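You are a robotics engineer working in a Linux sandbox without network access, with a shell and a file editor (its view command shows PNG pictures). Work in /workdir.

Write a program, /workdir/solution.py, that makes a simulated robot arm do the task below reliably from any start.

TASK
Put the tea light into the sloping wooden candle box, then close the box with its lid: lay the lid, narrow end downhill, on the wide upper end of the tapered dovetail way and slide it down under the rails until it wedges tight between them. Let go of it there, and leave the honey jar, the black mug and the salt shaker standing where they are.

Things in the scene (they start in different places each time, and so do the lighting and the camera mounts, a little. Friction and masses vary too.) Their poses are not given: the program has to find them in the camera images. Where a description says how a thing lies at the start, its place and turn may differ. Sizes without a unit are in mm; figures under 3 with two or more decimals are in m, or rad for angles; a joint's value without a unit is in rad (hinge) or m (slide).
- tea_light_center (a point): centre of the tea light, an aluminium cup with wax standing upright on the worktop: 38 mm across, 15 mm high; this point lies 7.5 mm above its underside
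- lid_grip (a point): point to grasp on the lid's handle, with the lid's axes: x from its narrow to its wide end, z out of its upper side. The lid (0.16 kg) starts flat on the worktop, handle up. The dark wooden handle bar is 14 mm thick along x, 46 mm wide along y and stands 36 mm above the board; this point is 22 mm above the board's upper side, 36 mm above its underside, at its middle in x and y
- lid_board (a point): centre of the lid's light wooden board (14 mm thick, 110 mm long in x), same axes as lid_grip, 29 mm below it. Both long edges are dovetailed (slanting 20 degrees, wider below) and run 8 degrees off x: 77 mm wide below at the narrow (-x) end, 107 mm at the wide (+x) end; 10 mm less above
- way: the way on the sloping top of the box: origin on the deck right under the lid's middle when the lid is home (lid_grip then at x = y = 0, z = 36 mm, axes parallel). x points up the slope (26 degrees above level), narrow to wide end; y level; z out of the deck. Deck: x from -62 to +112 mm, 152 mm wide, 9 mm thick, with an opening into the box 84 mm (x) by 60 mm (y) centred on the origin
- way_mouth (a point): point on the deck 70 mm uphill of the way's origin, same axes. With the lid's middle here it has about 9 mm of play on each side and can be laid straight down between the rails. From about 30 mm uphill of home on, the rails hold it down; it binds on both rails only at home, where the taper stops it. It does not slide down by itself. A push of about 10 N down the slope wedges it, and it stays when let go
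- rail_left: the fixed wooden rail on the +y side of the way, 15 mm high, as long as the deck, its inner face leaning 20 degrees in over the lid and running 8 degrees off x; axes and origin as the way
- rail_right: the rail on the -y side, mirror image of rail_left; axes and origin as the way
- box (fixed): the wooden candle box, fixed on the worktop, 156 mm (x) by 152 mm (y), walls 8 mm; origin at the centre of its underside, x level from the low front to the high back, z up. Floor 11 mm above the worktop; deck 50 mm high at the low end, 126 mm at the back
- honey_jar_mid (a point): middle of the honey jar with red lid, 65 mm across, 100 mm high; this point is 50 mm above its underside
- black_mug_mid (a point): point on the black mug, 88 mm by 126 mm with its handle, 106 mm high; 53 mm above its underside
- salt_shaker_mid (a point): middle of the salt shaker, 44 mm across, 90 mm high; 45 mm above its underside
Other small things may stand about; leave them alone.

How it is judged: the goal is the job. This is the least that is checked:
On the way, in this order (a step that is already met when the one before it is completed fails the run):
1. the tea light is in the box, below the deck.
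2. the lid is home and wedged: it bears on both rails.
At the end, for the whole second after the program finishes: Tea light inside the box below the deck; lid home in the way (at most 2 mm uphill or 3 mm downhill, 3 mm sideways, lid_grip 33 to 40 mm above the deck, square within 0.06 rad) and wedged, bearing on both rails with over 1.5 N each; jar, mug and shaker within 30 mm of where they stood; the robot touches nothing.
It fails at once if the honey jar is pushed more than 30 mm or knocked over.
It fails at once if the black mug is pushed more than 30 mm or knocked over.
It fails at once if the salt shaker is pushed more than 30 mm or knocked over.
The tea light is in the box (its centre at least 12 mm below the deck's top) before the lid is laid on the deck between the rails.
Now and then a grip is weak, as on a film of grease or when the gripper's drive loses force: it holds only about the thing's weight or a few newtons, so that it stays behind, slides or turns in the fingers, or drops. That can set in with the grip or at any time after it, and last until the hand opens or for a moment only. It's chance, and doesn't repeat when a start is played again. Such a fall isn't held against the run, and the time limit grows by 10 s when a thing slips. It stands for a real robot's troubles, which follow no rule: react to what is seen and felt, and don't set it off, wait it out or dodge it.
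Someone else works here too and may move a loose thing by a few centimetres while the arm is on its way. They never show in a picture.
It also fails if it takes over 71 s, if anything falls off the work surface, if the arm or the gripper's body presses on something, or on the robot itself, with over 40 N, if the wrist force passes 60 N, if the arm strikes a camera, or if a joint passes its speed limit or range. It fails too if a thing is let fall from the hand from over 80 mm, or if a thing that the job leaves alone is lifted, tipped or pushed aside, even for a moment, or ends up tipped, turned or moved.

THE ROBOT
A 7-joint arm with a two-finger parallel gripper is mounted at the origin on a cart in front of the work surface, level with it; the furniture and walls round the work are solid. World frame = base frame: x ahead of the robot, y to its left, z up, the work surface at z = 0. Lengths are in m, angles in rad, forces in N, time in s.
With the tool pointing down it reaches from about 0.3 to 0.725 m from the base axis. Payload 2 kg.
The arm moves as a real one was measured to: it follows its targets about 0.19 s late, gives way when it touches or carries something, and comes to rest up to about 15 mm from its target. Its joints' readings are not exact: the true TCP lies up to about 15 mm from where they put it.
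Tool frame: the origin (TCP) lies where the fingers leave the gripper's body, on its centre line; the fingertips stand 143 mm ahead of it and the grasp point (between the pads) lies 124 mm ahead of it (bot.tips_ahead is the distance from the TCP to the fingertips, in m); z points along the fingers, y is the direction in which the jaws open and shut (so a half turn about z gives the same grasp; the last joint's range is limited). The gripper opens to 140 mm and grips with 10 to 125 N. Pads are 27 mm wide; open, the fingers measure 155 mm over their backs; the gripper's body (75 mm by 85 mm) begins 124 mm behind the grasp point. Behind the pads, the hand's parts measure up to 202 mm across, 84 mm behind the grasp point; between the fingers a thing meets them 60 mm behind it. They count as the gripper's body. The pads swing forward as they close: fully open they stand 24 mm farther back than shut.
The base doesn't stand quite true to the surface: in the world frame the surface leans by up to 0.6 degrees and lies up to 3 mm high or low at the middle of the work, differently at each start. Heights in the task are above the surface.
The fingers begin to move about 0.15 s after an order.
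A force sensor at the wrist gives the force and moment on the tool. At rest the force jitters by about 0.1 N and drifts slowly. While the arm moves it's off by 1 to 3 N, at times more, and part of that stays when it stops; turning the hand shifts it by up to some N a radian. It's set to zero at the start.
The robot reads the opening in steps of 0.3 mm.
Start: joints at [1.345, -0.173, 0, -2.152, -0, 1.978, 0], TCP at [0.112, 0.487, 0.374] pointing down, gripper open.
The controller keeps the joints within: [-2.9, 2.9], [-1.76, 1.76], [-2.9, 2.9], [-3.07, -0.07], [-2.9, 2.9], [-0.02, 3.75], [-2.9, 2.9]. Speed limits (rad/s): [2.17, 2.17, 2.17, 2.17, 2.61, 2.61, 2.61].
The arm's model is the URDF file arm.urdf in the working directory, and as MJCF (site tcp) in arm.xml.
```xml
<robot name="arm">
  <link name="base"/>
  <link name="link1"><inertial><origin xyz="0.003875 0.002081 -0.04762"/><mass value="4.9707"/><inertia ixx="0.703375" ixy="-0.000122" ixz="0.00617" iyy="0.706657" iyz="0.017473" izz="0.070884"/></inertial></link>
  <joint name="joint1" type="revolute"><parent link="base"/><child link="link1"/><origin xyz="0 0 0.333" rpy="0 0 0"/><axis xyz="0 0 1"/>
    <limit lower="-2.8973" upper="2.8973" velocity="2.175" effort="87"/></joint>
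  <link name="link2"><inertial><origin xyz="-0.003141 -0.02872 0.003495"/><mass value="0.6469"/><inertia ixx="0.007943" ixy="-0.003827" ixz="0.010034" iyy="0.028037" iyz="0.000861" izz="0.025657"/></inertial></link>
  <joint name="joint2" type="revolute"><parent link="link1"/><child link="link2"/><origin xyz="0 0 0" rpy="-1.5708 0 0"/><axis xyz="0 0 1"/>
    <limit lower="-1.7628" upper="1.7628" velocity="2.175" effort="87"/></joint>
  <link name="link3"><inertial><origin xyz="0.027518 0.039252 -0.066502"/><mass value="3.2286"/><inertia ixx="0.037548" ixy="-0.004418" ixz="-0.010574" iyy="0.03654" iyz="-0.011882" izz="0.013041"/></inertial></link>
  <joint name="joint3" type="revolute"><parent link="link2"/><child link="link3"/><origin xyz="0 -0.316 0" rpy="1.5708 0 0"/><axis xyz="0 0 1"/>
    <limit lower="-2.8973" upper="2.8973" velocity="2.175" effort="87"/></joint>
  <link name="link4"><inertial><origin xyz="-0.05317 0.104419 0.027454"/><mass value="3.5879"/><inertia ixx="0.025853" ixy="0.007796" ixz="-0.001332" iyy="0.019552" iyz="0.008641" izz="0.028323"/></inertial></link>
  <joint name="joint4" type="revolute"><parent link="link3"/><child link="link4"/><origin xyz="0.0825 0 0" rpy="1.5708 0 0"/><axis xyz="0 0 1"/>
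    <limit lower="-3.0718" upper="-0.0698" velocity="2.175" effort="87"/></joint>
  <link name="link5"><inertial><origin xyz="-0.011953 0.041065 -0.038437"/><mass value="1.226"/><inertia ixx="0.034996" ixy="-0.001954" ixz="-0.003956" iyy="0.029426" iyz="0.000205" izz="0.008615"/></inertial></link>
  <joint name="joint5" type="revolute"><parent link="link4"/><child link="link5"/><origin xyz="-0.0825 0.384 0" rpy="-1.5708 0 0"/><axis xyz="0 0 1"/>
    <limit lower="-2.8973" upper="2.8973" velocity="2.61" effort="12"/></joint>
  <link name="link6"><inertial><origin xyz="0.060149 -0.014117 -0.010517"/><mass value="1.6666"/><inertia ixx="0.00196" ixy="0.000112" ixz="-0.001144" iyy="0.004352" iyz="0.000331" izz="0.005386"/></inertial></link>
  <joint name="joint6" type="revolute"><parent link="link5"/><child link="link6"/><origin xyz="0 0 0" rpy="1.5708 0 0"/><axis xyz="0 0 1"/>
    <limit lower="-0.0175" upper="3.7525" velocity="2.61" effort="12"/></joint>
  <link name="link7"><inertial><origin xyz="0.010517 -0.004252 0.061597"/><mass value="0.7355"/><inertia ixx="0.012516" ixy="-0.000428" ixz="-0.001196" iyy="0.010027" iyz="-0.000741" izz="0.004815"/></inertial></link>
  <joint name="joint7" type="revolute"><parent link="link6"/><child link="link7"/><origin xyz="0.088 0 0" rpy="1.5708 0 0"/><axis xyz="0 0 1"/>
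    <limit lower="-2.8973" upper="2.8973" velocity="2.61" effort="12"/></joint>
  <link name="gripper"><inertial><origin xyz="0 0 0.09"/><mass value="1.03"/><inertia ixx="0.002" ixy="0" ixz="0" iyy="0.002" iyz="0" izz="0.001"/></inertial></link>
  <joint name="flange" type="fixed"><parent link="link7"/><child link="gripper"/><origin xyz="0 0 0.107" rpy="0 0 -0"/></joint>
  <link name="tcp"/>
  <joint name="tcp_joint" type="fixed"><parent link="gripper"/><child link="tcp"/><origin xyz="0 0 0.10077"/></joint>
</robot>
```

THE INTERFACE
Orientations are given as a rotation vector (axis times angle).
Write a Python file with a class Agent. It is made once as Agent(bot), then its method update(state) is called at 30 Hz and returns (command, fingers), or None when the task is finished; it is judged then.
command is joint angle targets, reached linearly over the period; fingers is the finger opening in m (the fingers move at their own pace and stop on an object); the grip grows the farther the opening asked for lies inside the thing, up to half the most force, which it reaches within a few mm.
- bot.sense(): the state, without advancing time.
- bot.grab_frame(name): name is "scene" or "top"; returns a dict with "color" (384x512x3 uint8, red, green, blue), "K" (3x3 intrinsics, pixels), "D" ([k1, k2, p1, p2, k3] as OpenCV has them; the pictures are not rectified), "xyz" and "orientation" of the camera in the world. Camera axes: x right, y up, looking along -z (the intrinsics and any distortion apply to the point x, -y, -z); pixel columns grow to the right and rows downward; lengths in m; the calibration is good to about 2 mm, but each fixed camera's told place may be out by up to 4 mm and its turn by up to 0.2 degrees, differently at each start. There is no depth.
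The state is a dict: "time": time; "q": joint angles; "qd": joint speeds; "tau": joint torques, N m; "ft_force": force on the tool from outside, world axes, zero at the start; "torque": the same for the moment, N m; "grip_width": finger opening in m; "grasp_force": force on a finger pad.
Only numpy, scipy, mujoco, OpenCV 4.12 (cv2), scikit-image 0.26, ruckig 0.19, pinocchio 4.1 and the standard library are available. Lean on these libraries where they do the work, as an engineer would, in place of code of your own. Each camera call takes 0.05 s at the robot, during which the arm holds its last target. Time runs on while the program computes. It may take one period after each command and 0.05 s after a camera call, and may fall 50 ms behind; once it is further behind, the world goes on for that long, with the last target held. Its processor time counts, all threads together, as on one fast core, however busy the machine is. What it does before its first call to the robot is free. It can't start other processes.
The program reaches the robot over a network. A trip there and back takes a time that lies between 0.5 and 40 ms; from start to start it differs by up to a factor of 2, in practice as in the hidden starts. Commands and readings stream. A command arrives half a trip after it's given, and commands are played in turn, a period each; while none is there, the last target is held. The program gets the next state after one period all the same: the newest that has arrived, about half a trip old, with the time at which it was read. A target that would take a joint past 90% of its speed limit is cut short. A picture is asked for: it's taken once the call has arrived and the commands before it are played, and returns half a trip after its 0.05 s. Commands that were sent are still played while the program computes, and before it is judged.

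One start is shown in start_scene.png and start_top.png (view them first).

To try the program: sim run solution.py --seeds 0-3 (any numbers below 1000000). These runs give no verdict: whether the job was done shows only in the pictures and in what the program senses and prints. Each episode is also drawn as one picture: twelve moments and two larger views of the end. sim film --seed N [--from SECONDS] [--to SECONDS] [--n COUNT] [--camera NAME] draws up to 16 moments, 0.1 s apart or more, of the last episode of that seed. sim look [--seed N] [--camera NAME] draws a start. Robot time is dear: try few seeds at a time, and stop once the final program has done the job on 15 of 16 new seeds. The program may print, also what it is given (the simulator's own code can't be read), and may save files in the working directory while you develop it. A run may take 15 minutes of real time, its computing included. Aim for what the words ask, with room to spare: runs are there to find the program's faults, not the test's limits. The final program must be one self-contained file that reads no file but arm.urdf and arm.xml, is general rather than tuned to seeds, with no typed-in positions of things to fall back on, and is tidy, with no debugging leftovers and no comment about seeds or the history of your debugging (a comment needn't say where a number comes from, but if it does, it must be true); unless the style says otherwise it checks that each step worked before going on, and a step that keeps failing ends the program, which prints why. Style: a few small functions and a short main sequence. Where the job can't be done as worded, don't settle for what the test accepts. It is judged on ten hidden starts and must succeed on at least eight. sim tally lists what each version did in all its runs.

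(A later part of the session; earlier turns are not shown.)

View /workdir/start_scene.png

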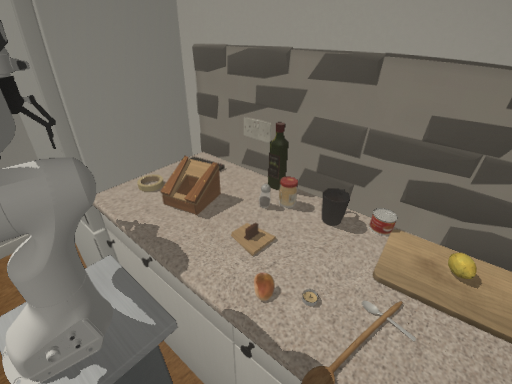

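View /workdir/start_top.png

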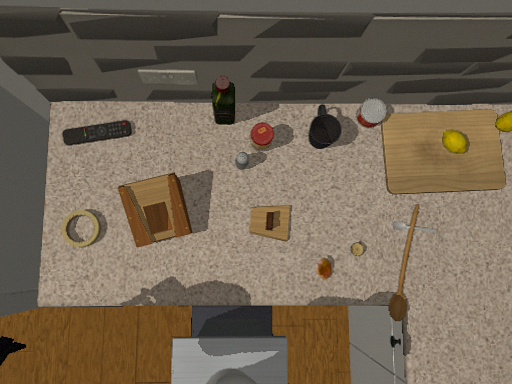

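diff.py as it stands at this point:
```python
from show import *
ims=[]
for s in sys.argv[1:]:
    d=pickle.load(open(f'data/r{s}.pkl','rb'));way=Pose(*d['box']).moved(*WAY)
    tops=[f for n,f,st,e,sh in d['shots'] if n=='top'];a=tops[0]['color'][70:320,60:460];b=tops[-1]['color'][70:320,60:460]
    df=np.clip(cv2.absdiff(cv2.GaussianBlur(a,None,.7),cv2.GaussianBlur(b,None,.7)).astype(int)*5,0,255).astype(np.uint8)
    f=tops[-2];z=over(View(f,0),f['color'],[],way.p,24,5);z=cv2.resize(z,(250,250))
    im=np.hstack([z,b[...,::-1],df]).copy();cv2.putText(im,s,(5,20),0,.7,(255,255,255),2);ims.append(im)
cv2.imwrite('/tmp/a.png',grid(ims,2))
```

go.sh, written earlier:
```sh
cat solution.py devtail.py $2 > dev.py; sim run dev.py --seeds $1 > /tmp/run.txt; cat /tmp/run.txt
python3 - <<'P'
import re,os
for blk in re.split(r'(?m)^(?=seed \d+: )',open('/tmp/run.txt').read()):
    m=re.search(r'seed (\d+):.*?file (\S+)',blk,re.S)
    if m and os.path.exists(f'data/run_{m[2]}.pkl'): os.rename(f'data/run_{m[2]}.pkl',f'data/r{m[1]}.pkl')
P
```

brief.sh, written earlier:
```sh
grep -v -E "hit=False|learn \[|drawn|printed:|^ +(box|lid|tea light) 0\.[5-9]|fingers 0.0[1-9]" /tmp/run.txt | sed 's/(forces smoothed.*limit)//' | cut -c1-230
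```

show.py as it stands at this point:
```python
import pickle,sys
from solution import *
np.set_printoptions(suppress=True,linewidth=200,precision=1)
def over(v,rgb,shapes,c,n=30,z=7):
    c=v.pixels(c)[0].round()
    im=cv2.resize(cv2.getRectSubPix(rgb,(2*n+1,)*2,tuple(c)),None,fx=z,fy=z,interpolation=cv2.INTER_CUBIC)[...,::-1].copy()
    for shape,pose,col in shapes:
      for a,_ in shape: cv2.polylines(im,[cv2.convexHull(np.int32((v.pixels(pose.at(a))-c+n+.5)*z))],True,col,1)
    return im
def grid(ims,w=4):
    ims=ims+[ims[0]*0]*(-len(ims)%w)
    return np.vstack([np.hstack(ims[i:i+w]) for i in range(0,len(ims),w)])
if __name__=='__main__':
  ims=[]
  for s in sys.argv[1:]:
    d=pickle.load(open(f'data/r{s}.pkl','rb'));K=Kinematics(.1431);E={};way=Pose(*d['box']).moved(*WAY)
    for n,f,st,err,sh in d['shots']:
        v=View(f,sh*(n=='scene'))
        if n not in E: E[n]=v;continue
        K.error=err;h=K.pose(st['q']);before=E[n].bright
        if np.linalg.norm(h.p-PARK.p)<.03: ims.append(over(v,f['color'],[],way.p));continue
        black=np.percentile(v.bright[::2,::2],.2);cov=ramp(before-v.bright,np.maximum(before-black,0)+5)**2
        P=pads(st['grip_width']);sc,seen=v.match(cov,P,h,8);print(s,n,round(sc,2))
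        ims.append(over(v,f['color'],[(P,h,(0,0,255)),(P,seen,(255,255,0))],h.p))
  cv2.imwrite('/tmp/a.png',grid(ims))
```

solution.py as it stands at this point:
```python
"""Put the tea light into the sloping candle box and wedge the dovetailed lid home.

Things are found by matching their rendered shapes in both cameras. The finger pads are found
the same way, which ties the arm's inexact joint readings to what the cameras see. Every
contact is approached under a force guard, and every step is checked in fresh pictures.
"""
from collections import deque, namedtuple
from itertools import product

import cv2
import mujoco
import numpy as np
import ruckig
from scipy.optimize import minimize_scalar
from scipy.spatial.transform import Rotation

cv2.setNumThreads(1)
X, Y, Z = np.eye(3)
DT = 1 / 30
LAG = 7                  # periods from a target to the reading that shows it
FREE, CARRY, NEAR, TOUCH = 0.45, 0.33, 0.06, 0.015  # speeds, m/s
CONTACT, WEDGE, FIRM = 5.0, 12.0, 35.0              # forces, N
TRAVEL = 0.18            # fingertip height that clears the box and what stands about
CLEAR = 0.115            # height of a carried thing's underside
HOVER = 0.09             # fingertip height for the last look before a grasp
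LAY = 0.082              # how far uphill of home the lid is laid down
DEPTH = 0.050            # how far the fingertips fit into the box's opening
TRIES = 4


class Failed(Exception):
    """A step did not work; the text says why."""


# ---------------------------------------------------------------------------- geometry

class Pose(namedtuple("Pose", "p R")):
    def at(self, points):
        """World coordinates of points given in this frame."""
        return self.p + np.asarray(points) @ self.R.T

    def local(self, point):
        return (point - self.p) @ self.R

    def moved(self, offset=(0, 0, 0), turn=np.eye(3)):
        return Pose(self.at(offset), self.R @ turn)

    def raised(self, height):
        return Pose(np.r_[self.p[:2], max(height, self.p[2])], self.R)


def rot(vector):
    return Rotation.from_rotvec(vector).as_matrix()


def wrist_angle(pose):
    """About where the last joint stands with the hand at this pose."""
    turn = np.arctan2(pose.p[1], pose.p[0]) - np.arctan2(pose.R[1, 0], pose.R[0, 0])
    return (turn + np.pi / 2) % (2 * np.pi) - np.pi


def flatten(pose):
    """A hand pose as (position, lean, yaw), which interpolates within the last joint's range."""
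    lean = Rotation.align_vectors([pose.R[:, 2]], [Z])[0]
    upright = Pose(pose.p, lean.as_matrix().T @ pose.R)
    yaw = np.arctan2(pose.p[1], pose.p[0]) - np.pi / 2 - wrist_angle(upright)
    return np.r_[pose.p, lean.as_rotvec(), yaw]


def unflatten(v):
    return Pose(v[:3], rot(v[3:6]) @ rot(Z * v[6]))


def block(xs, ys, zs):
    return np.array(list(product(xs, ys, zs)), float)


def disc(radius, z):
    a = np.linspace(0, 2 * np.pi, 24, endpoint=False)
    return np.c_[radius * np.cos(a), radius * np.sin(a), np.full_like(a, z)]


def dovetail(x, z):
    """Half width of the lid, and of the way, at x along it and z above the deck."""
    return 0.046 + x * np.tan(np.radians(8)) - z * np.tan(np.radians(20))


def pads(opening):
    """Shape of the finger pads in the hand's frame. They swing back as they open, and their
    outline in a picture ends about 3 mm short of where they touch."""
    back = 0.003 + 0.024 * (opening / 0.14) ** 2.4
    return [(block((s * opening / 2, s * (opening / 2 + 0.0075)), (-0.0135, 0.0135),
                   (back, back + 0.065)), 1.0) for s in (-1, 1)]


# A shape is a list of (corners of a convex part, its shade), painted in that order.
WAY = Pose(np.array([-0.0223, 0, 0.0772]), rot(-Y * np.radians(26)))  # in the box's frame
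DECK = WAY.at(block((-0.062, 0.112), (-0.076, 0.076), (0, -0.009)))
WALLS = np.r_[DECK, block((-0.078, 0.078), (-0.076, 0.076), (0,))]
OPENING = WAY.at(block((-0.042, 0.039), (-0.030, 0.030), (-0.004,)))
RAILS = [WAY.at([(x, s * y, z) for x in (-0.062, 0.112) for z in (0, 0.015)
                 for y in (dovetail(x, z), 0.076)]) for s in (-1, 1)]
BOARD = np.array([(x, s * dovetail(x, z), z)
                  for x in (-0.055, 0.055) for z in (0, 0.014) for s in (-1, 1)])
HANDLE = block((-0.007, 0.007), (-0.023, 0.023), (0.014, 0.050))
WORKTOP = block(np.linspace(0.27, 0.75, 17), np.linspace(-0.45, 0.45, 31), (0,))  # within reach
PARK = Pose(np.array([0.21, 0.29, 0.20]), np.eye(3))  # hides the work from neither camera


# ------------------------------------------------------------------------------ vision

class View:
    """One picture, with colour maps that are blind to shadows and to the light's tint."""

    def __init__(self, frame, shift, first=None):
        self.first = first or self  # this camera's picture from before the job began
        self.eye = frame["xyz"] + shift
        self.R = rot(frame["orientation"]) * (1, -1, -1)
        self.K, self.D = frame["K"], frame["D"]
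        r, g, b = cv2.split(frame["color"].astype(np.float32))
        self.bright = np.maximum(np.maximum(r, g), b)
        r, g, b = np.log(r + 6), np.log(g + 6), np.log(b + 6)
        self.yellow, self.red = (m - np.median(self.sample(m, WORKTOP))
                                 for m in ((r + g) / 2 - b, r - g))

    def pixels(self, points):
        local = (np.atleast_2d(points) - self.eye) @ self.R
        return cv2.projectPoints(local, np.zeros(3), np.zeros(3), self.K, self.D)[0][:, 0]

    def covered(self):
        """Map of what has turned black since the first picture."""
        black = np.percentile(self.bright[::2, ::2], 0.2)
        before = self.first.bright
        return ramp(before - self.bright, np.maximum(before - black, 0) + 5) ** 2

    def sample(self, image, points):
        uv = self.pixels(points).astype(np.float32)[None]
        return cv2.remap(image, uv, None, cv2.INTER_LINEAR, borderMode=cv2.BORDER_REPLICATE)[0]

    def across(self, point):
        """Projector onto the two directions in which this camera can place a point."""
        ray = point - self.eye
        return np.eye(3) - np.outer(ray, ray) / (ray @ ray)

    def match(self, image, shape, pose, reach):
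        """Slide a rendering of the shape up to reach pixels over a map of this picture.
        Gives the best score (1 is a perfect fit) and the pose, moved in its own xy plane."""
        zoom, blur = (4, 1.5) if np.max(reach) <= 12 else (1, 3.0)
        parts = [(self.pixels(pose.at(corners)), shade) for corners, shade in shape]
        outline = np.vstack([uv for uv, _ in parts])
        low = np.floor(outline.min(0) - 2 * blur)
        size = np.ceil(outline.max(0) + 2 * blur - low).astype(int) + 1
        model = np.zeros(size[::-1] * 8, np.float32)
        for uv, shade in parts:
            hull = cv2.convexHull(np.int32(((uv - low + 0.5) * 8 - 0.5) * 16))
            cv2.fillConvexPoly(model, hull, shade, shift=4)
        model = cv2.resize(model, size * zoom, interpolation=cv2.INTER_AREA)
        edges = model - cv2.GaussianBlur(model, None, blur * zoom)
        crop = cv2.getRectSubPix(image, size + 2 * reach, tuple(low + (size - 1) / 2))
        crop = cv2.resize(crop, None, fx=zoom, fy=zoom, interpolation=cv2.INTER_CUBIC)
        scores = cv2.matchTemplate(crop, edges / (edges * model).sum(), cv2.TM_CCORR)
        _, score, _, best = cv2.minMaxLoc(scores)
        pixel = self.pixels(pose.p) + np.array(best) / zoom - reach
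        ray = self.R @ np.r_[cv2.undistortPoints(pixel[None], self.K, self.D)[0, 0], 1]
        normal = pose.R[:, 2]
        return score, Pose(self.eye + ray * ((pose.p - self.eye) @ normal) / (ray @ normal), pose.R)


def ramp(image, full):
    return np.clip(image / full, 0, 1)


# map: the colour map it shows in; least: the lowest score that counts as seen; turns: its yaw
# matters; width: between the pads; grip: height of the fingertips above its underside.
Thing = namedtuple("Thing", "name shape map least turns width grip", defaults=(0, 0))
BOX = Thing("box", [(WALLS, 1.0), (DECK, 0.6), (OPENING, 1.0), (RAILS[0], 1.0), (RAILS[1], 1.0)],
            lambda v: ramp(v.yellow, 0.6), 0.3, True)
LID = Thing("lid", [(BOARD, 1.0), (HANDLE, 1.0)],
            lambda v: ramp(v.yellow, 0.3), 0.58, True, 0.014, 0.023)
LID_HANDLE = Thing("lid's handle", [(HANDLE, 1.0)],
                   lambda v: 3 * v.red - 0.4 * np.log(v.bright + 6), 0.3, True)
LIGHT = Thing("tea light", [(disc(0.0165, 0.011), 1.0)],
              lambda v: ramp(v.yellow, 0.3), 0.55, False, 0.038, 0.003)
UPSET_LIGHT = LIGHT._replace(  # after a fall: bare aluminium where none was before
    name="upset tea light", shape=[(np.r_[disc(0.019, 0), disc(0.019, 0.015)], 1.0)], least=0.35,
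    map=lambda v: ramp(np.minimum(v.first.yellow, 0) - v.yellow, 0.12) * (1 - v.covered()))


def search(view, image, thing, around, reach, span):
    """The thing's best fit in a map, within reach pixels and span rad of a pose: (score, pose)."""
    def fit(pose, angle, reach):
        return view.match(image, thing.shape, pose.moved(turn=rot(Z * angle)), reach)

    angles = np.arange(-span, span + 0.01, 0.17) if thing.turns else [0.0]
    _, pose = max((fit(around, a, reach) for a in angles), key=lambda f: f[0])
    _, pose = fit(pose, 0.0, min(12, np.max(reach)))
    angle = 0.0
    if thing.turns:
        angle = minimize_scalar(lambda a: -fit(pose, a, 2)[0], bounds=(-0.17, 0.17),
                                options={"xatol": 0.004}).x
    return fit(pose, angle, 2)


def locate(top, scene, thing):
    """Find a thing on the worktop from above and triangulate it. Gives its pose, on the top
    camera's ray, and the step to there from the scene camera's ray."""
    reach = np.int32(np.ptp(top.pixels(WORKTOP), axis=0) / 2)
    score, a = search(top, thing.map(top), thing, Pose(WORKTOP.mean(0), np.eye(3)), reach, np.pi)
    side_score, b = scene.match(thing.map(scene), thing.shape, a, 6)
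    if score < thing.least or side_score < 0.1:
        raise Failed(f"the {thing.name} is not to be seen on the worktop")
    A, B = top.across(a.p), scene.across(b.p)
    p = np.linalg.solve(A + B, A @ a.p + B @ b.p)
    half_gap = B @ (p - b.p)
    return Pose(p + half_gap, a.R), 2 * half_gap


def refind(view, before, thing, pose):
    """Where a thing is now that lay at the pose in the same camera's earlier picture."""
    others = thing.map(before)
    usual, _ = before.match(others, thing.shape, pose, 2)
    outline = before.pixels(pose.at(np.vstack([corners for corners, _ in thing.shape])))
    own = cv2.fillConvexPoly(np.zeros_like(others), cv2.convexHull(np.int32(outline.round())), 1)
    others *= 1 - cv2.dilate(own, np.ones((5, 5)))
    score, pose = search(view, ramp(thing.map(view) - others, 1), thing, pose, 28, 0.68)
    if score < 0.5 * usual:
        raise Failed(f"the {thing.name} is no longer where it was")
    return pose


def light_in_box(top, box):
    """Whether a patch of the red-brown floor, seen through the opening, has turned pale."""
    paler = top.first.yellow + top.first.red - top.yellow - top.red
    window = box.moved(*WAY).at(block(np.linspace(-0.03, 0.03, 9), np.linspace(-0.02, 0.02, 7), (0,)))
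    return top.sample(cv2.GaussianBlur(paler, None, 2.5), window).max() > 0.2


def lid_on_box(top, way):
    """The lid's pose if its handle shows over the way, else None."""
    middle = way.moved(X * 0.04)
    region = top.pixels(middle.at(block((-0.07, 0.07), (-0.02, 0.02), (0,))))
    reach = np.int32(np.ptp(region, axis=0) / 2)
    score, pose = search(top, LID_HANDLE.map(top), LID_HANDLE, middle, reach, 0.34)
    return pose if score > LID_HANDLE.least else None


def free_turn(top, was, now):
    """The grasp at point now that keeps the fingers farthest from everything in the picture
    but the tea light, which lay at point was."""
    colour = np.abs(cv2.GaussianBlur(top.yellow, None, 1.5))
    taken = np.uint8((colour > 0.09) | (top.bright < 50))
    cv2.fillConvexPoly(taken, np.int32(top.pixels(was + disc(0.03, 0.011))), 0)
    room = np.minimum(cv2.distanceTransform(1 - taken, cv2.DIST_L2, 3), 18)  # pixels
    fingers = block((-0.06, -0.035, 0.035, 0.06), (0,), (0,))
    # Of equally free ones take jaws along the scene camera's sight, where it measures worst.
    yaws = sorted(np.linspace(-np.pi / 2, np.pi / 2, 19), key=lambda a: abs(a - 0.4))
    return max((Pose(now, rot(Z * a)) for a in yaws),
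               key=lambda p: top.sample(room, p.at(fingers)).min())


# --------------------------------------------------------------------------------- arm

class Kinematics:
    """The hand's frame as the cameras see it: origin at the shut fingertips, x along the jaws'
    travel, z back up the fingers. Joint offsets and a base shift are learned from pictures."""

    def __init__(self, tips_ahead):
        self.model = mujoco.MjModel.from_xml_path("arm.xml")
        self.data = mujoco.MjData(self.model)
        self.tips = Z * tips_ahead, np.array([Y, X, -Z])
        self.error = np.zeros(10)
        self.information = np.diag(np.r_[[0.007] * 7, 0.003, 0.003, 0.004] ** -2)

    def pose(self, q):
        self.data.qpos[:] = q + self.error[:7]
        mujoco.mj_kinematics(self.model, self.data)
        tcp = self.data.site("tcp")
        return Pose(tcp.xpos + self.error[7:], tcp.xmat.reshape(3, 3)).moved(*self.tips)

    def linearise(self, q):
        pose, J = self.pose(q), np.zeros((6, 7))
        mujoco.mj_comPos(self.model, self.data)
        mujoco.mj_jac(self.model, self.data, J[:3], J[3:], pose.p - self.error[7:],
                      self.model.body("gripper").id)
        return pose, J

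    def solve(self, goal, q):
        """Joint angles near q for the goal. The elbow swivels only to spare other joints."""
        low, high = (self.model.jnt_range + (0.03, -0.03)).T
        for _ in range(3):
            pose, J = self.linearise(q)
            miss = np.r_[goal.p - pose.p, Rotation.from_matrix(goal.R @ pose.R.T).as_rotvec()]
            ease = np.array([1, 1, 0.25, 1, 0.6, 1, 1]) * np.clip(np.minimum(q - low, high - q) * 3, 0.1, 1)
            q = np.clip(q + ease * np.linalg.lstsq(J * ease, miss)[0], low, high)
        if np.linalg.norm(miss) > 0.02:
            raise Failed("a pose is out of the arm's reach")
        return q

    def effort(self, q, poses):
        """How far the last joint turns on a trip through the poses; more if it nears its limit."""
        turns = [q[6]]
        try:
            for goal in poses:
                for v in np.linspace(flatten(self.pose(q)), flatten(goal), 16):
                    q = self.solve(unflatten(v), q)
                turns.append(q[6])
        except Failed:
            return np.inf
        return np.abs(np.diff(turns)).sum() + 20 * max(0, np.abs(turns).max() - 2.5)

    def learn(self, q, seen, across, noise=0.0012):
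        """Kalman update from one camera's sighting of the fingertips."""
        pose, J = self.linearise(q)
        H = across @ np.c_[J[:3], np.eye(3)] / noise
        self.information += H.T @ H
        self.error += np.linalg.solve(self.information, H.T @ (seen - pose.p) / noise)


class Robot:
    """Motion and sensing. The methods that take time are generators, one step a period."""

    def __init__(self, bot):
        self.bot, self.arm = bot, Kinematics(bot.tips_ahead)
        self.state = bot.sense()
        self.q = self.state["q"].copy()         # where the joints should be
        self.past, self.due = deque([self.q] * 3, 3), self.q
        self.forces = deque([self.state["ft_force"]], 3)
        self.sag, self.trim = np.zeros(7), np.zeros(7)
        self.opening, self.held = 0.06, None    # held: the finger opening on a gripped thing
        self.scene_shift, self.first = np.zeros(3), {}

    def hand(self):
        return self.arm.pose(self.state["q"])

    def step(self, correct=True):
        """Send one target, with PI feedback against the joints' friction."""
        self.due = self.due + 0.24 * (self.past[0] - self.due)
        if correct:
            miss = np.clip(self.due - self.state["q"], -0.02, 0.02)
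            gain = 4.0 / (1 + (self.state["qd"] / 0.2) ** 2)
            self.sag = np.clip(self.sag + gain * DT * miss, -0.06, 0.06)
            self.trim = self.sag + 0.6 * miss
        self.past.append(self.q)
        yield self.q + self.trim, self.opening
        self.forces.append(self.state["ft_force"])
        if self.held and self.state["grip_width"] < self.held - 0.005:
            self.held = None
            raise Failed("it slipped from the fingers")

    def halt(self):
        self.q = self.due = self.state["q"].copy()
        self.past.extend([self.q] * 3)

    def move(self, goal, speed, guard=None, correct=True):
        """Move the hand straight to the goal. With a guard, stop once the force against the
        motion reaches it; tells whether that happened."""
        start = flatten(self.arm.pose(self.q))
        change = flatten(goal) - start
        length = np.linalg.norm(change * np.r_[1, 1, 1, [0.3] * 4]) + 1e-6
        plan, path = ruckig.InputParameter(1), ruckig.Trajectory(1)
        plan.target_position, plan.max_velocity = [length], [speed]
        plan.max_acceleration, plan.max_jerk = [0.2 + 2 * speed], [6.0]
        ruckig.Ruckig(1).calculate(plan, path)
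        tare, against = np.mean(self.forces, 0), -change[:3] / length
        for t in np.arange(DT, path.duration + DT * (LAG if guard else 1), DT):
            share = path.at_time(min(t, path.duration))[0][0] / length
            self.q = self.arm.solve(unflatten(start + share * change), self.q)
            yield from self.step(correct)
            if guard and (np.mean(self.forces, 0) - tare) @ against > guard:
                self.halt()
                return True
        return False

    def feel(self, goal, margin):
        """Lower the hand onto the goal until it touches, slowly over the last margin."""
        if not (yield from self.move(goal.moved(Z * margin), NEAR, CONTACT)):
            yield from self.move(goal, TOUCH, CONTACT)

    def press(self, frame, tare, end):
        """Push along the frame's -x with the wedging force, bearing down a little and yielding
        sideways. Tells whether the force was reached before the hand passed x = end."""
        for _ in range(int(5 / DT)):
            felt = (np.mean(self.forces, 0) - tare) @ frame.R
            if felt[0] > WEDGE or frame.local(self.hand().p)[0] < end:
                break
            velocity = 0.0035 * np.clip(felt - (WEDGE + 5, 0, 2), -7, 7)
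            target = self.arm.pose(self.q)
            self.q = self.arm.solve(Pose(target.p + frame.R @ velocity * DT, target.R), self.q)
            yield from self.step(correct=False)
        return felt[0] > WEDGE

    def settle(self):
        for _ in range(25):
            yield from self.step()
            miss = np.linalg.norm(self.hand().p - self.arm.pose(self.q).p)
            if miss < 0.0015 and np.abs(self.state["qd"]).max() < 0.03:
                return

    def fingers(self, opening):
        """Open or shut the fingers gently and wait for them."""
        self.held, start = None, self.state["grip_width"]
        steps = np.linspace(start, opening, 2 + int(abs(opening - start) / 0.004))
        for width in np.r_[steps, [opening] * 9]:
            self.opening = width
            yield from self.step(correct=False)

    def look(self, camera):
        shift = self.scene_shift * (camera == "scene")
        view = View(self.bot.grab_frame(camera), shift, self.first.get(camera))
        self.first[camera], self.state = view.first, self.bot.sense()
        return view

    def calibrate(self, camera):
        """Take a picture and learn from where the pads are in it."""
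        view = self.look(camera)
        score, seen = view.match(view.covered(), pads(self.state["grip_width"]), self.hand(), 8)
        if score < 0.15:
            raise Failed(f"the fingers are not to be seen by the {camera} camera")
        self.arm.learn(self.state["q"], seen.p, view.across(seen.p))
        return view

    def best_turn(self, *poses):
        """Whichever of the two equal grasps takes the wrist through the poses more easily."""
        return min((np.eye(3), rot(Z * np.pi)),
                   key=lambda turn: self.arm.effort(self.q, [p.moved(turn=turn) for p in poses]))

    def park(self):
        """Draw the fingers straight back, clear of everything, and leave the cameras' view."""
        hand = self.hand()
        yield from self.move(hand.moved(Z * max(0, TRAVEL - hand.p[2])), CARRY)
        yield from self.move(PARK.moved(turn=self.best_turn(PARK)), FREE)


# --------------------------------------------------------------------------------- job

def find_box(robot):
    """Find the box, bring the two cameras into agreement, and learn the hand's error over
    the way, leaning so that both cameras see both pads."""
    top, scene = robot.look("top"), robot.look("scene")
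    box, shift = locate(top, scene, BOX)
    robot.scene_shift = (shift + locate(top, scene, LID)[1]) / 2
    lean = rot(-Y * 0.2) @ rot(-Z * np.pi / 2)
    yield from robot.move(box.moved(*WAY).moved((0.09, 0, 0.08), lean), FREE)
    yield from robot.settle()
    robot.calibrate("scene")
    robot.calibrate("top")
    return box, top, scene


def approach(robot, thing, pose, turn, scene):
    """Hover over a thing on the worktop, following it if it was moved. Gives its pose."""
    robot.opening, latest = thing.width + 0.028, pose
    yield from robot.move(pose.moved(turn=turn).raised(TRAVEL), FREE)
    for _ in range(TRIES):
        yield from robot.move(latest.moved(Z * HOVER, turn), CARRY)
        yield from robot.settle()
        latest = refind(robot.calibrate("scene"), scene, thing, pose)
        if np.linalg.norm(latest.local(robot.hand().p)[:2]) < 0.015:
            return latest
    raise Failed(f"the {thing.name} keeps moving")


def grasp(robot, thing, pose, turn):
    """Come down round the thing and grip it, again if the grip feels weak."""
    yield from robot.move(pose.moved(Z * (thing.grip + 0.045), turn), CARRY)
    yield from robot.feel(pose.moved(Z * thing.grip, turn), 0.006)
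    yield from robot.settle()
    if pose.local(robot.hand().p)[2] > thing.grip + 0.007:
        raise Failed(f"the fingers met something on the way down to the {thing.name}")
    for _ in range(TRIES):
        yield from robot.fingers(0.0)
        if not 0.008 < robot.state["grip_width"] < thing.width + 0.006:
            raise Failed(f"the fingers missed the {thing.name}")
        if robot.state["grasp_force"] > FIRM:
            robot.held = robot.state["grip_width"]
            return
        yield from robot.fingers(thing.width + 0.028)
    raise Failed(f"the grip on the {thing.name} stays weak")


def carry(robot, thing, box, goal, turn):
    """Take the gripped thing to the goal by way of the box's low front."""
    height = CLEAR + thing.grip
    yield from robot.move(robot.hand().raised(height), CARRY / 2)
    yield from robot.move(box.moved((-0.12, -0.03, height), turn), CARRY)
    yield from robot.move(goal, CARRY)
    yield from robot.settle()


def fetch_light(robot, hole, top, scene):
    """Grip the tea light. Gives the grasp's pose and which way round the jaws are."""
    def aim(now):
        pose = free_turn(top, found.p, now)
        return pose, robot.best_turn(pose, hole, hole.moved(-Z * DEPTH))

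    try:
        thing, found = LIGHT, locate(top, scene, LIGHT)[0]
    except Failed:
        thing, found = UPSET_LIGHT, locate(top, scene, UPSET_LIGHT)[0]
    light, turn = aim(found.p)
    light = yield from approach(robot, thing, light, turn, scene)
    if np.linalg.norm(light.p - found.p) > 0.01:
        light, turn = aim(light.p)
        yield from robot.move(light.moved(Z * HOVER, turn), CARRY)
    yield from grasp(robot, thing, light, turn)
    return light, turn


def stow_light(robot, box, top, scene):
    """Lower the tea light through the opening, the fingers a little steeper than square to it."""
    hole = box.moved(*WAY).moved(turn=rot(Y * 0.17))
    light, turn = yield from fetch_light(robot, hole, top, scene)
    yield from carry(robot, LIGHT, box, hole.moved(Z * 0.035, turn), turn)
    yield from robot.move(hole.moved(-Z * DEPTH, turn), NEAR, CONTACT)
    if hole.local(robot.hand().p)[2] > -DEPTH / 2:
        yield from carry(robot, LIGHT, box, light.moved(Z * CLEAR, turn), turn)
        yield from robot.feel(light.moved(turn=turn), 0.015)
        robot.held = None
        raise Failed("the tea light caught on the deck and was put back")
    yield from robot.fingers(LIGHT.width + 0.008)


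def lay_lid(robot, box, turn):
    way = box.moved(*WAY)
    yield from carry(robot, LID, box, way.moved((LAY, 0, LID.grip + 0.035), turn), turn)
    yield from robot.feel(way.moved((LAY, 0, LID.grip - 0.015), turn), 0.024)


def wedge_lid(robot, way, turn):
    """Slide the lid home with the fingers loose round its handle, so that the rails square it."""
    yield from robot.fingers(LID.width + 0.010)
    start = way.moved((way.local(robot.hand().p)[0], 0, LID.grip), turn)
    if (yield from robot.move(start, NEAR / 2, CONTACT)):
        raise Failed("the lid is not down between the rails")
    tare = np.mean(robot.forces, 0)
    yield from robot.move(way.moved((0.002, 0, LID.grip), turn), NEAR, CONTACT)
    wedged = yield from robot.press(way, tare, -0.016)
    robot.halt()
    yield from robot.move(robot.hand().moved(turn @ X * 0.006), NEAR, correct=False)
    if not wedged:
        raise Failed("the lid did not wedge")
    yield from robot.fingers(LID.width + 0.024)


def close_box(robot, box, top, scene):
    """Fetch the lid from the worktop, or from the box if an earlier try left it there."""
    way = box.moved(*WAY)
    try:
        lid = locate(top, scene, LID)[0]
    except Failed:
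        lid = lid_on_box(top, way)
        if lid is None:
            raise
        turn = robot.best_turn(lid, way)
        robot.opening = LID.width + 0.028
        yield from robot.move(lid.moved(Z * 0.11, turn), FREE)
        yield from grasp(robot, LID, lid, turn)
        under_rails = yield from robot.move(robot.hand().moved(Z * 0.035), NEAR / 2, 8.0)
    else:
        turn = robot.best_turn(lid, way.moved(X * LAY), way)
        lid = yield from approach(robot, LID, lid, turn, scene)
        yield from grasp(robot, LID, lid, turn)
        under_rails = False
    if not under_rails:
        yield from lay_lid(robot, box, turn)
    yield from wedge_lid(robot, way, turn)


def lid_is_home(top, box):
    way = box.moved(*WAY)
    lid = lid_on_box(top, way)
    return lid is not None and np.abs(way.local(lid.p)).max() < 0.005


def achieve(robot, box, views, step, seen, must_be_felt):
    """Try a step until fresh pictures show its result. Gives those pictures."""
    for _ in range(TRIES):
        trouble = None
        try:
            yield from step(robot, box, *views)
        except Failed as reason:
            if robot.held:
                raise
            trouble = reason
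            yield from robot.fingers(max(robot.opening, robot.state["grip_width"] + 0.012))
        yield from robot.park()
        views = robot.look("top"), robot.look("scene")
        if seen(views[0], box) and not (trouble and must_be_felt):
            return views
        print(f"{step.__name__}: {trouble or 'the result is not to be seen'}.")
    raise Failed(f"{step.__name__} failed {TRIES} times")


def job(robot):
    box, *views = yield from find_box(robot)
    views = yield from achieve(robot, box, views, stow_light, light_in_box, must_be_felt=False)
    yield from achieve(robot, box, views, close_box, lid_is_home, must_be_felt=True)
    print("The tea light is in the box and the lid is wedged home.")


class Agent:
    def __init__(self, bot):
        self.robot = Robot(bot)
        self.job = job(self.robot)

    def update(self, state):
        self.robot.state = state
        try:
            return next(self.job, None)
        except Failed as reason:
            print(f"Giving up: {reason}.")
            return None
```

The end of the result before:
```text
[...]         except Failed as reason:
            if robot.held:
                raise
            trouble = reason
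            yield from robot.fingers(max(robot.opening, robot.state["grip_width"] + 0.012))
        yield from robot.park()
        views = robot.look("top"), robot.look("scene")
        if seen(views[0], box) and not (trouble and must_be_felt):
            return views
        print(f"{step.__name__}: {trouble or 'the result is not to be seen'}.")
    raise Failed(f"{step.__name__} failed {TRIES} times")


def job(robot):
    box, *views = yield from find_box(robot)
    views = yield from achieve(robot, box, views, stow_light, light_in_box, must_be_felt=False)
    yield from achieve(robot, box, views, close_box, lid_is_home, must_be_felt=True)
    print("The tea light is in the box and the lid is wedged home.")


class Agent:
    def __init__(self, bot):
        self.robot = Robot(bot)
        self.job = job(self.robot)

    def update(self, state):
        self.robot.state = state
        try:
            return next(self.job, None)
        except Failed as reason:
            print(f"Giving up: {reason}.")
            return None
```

```bash
cd /workdir; python3 - <<'E'
s=open('solution.py').read()
s=s.replace("UPSET_LIGHT","FALLEN_LIGHT").replace("upset tea light","fallen tea light").replace("# after a fall: bare aluminium where none was before","# upside down: bare aluminium where none was before")
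s=s.replace('''    window = box.moved(*WAY).at(block(np.linspace(-0.03, 0.03, 9), np.linspace(-0.02, 0.02, 7), (0,)))
    return top.sample(cv2.GaussianBlur(paler, None, 2.5), window).max() > 0.2''','''    window = block(np.linspace(-0.03, 0.03, 9), np.linspace(-0.02, 0.02, 7), (0,))
    return top.sample(cv2.GaussianBlur(paler, None, 2.5), box.moved(*WAY).at(window)).max() > 0.2''')
s=s.replace('''            ease = np.array([1, 1, 0.25, 1, 0.6, 1, 1]) * np.clip(np.minimum(q - low, high - q) * 3, 0.1, 1)
''','''            room = np.clip(3 * np.minimum(q - low, high - q), 0.1, 1)
            ease = room * (1, 1, 0.25, 1, 0.6, 1, 1)
''')
a=s.index('        self.q = self.state["q"].copy()         # where');b=s.index('    def hand(self)')
s=s[:a]+'''        self.q = self.state["q"].copy()                  # where the joints are meant to go
        self.past = deque([self.q] * 3, 3)               # the last few of those
        self.due = self.q                                # where they should be by now
        self.sag, self.trim = np.zeros(7), np.zeros(7)   # feedback: its integral, and all of it
        self.forces = deque([self.state["ft_force"]], 3)
        self.opening = 0.06
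        self.held = None                                 # the opening read on a gripped thing
        self.scene_shift = np.zeros(3)                   # makes the two cameras agree
        self.first = {}                                  # each camera's first picture

'''+s[b:]
s=s.replace('''    def halt(self):
''','''    def halt(self):
        """Take where the arm is now as its target."""
''').replace('''    def settle(self):
''','''    def settle(self):
        """Wait, for a limited time, until the hand rests on its target."""
''')
a=s.index('def lay_lid(');b=s.index('def wedge_lid(')
s=s[:a]+'''def fetch_lid(robot, way, top, scene):
    """Grip the lid on the worktop, or on the box if an earlier try left it there. Gives which
    way round the jaws are, and whether the rails already hold the lid down."""
    try:
        lid = locate(top, scene, LID)[0]
    except Failed:
        lid = lid_on_box(top, way)
        if lid is None:
            raise
        turn = robot.best_turn(lid, way)
        robot.opening = LID.width + 0.028
        yield from robot.move(lid.moved(Z * 0.11, turn), FREE)
        yield from grasp(robot, LID, lid, turn)
        return turn, (yield from robot.move(robot.hand().moved(Z * 0.035), NEAR / 2, 8.0))
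    turn = robot.best_turn(lid, way.moved(X * LAY), way)
    lid = yield from approach(robot, LID, lid, turn, scene)
    yield from grasp(robot, LID, lid, turn)
    return turn, False


'''+s[b:]
a=s.index('def close_box(');b=s.index('def lid_is_home(');c=s.index('def achieve(')
home=s[b:c]
s=s[:a]+'''def close_box(robot, box, top, scene):
    """Lay the lid on the wide upper end of the way and wedge it home."""
    way = box.moved(*WAY)
    turn, under_rails = yield from fetch_lid(robot, way, top, scene)
    if not under_rails:
        yield from carry(robot, LID, box, way.moved((LAY, 0, LID.grip + 0.035), turn), turn)
        yield from robot.feel(way.moved((LAY, 0, LID.grip - 0.015), turn), 0.024)
    yield from wedge_lid(robot, way, turn)


'''+s[c:]
s=s.replace("def free_turn(",home+"def free_turn(")
s=s.replace('''    """Try a step until fresh pictures show its result. Gives those pictures."""''','''    """Try a step until fresh pictures show its result, and give those pictures. If it must
    be felt, a result that is only seen, after a step that broke off, does not count."""''')
s=s.replace('''            if robot.held:
                raise
''','''            if robot.held:  # letting go here would drop it
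                raise
''')
open('solution.py','w').write(s)
E
awk 'length>100' solution.py; sed -i 's/np.linalg.norm(h.p-PARK.p)<.03/h.p[0]<.33/' show.py
python3 show.py 6 7 8 9 10 11 12 13 14 15 16 17 18 19 20 21 22 23 24 | awk '{print $3,$1,$2}' | sort -n | head -5
for s in 8 23 25-28; do bash go.sh $s >/dev/null; bash brief.sh | grep -v -e handle; done; python3 diff.py 8 23 25 26 27 28
```

View /tmp/a.png

```text
0.15 12 scene
0.21 14 scene
0.22 8 scene
0.27 12 scene
0.27 18 scene
seed 8: ran (43.46 s, 0.33 s of it while the program computed)
  peaks : {'wrist_N': 12.68, 'joint_speed': 0.59}; upsets: ['tea_light was moved 16 mm at 5.2 s']
      tea light 0.42 [ 387.2 -380.6    5.3] d=[11.3  9.3  0. ] turn=0.0
     11.4 fingers 0.000 -> 32.6 62N err=[-0.  -0.8  1. ] [-2.2  0.1  0.1] F=[0.4 1.6 1.1]
      lid 0.47 [ 413.4 -139.5    4.8] d=[ 0.3 -1.2  0. ] turn=-0.1
     27.6 fingers 0.000 -> 11.3 61N err=[-0.6 -0.1  0.7] [-0.   0.2  0.2] F=[1.  0.9 0.6]
     33.3- 34.3 v0.015 hit=True off=[-0.3 -0.6 14.3] way=[82.3  0.6 22.3] F=[-0.9  1.4  3. ] w=11.3
     37.0- 39.1 press True way=[-6.1  0.2 21.5] F=[12.  -0.3 -0.6] w=24.1
      on box: [ 0.6 -1.7  0. ]
    The tea light is in the box and the lid is wedged home.
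    file 481_208 t 42.0 [ -0.9  -0.9   1.6  -9.4   6.7 -12.2   0.    1.1   0.4   3.3]
1 run
seed 23: ran (45.68 s, 0.33 s of it while the program computed)
  peaks : {'wrist_N': 11.48, 'joint_speed': 0.69}; upsets: ['tea_light was moved 27 mm at 2.2 s']
      tea light 0.34 [578.6  19.4   4.2] d=[ 0.8 28.8  0. ] turn=0.0
      tea light 0.34 [578.6  19.4   4.2] d=[ 0.8 28.8  0. ] turn=0.0
     12.6 fingers 0.000 -> 32.4 62N err=[0.8 0.9 0.8] [ 3.  -1.4 -4.5] F=[-1.4  0.4  1. ]
     28.9 fingers 0.000 -> 11.5 62N err=[-0.2  0.1  1.2] [0.2 0.3 0. ] F=[-1.  -0.6  1.7]
     35.5- 36.7 v0.015 hit=True off=[-0.9 -0.1 14. ] way=[81.1 -0.1 22. ] F=[-2.1  0.3  4.6] w=11.5
     39.3- 41.2 press True way=[-6.  -0.2 21.6] F=[12.2 -0.7  0.1] w=24.1
      on box: [ 0.7 -1.5 -0. ]
    The tea light is in the box and the lid is wedged home.
    file 560_177 t 44.2 [ -2.9   2.3  -0.7  -1.5   4.6 -14.5  -0.    0.    0.3   0.5]
1 run
seed 25: ran (45.02 s, 0.33 s of it while the program computed)
  peaks : {'wrist_N': 11.7, 'joint_speed': 0.7}
     11.2 fingers 0.000 -> 33.4 63N err=[0.5 0.2 1.3] [ 0.5 -1.7  0.3] F=[-0.4  0.3  1.8]
     27.7 fingers 0.000 -> 11.5 62N err=[-0.1  0.5  1.4] [ 0.6  0.4 -0.1] F=[-0.4 -0.   1.8]
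     34.7- 35.9 v0.015 hit=True off=[-2.2 -0.4 13.7] way=[79.8 -0.4 21.7] F=[-2.  -0.3  4. ] w=11.3
     38.6- 40.4 press True way=[-5.   0.9 21.9] F=[12.1 -0.3 -3.3] w=24.1
      on box: [ 1.6 -1.2  0. ]
    The tea light is in the box and the lid is wedged home.
    file 622_159 t 43.5 [-1.4  4.5 -0.8 -7.5  2.4 -7.1 -0.  -2.   0.2 -0.6]
seed 26: ran (43.53 s, 0.33 s of it while the program computed)
  peaks : {'wrist_N': 13.35, 'joint_speed': 0.67}
     10.5 fingers 0.000 -> 32.9 63N err=[ 0.5 -0.5  1. ] [-2.1 -0.4 -0.2] F=[-0.3 -0.1  1.3]
     27.0 fingers 0.000 -> 11.3 62N err=[ 0.2 -0.8  1.2] [ 0.4  0.2 -3.9] F=[ 0.1 -0.2  3.1]
     33.6- 34.5 v0.015 hit=True off=[-0.8  0.8 13.8] way=[81.2  0.8 21.8] F=[-2.   0.2  5.6] w=11.3
     37.2- 39.2 press True way=[-7.   0.6 21.7] F=[12.2 -0.2 -2.4] w=24.1
      on box: [ 1.1 -1.3  0. ]
    The tea light is in the box and the lid is wedged home.
    file 478_197 t 42.0 [ -0.2   5.2   3.1  -7.6   5.8 -11.4  -0.   -0.2   3.1   0.3]
seed 27: ran (46.6 s, 0.31 s of it while the program computed)
  peaks : {'wrist_N': 12.62, 'joint_speed': 0.68}; upsets: ['tea_light was moved 32 mm at 4.1 s']
      tea light 0.40 [ 585.5 -174.2    0.8] d=[13.8 28.7  0. ] turn=0.0
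     12.5 fingers 0.000 -> 33.1 62N err=[ 0.  -0.5 -0.6] [-2.2 -1.2  0.1] F=[-0.9 -0.2  0. ]
     28.7 fingers 0.000 -> 11.5 61N err=[-0.3  0.1  1. ] [-0.1  0.4 -0.1] F=[-1.1  0.5  1.5]
     36.2- 37.3 v0.015 hit=True off=[ 1.1 -0.2 15.1] way=[83.1 -0.2 23.1] F=[-1.7 -0.4  3.8] w=11.5
     40.0- 42.1 press True way=[-4.7  0.8 21.7] F=[12.3 -0.4 -0.5] w=24.1
      on box: [ 0.9 -0.8  0. ]
    The tea light is in the box and the lid is wedged home.
    file 534_71 t 45.1 [ -3.3   3.2   1.8  -2.6  10.1 -13.1  -0.    2.6   0.5   0. ]
seed 28: ran (43.28 s, 0.33 s of it while the program computed)
  peaks : {'wrist_N': 11.19, 'joint_speed': 0.64}
      tea light 0.38 [540.6   4.7  -0.5] d=[ 0.7 -0.5 -0. ] turn=0.0
     10.8 fingers 0.000 -> 32.9 63N err=[0.4 0.1 0.6] [ 0.4 -1.2  0.4] F=[-0.5  0.2  1.5]
      lid 0.49 [ 436.7 -365.1   -3.4] d=[-0.6  1.1  0. ] turn=-0.2
     26.6 fingers 0.000 -> 11.5 63N err=[ 0.4 -0.7  0.9] [-1.9 -1.1  0. ] F=[-1.2  0.5  4. ]
     32.8- 34.0 v0.015 hit=True off=[ 1.  -0.6 14.3] way=[81.   0.6 22.3] F=[-2.5 -0.9  4.6] w=11.5
     36.7- 38.6 press True way=[-5.5 -0.3 21. ] F=[12.1 -0.6  0.2] w=24.1
      on box: [ 0.2 -2.   0. ]
    The tea light is in the box and the lid is wedged home.
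    file 652_146 t 41.8 [ -0.8   5.1  -0.2  -4.6   1.4 -11.1   0.    1.1   5.5  -1.9]
4 run
```

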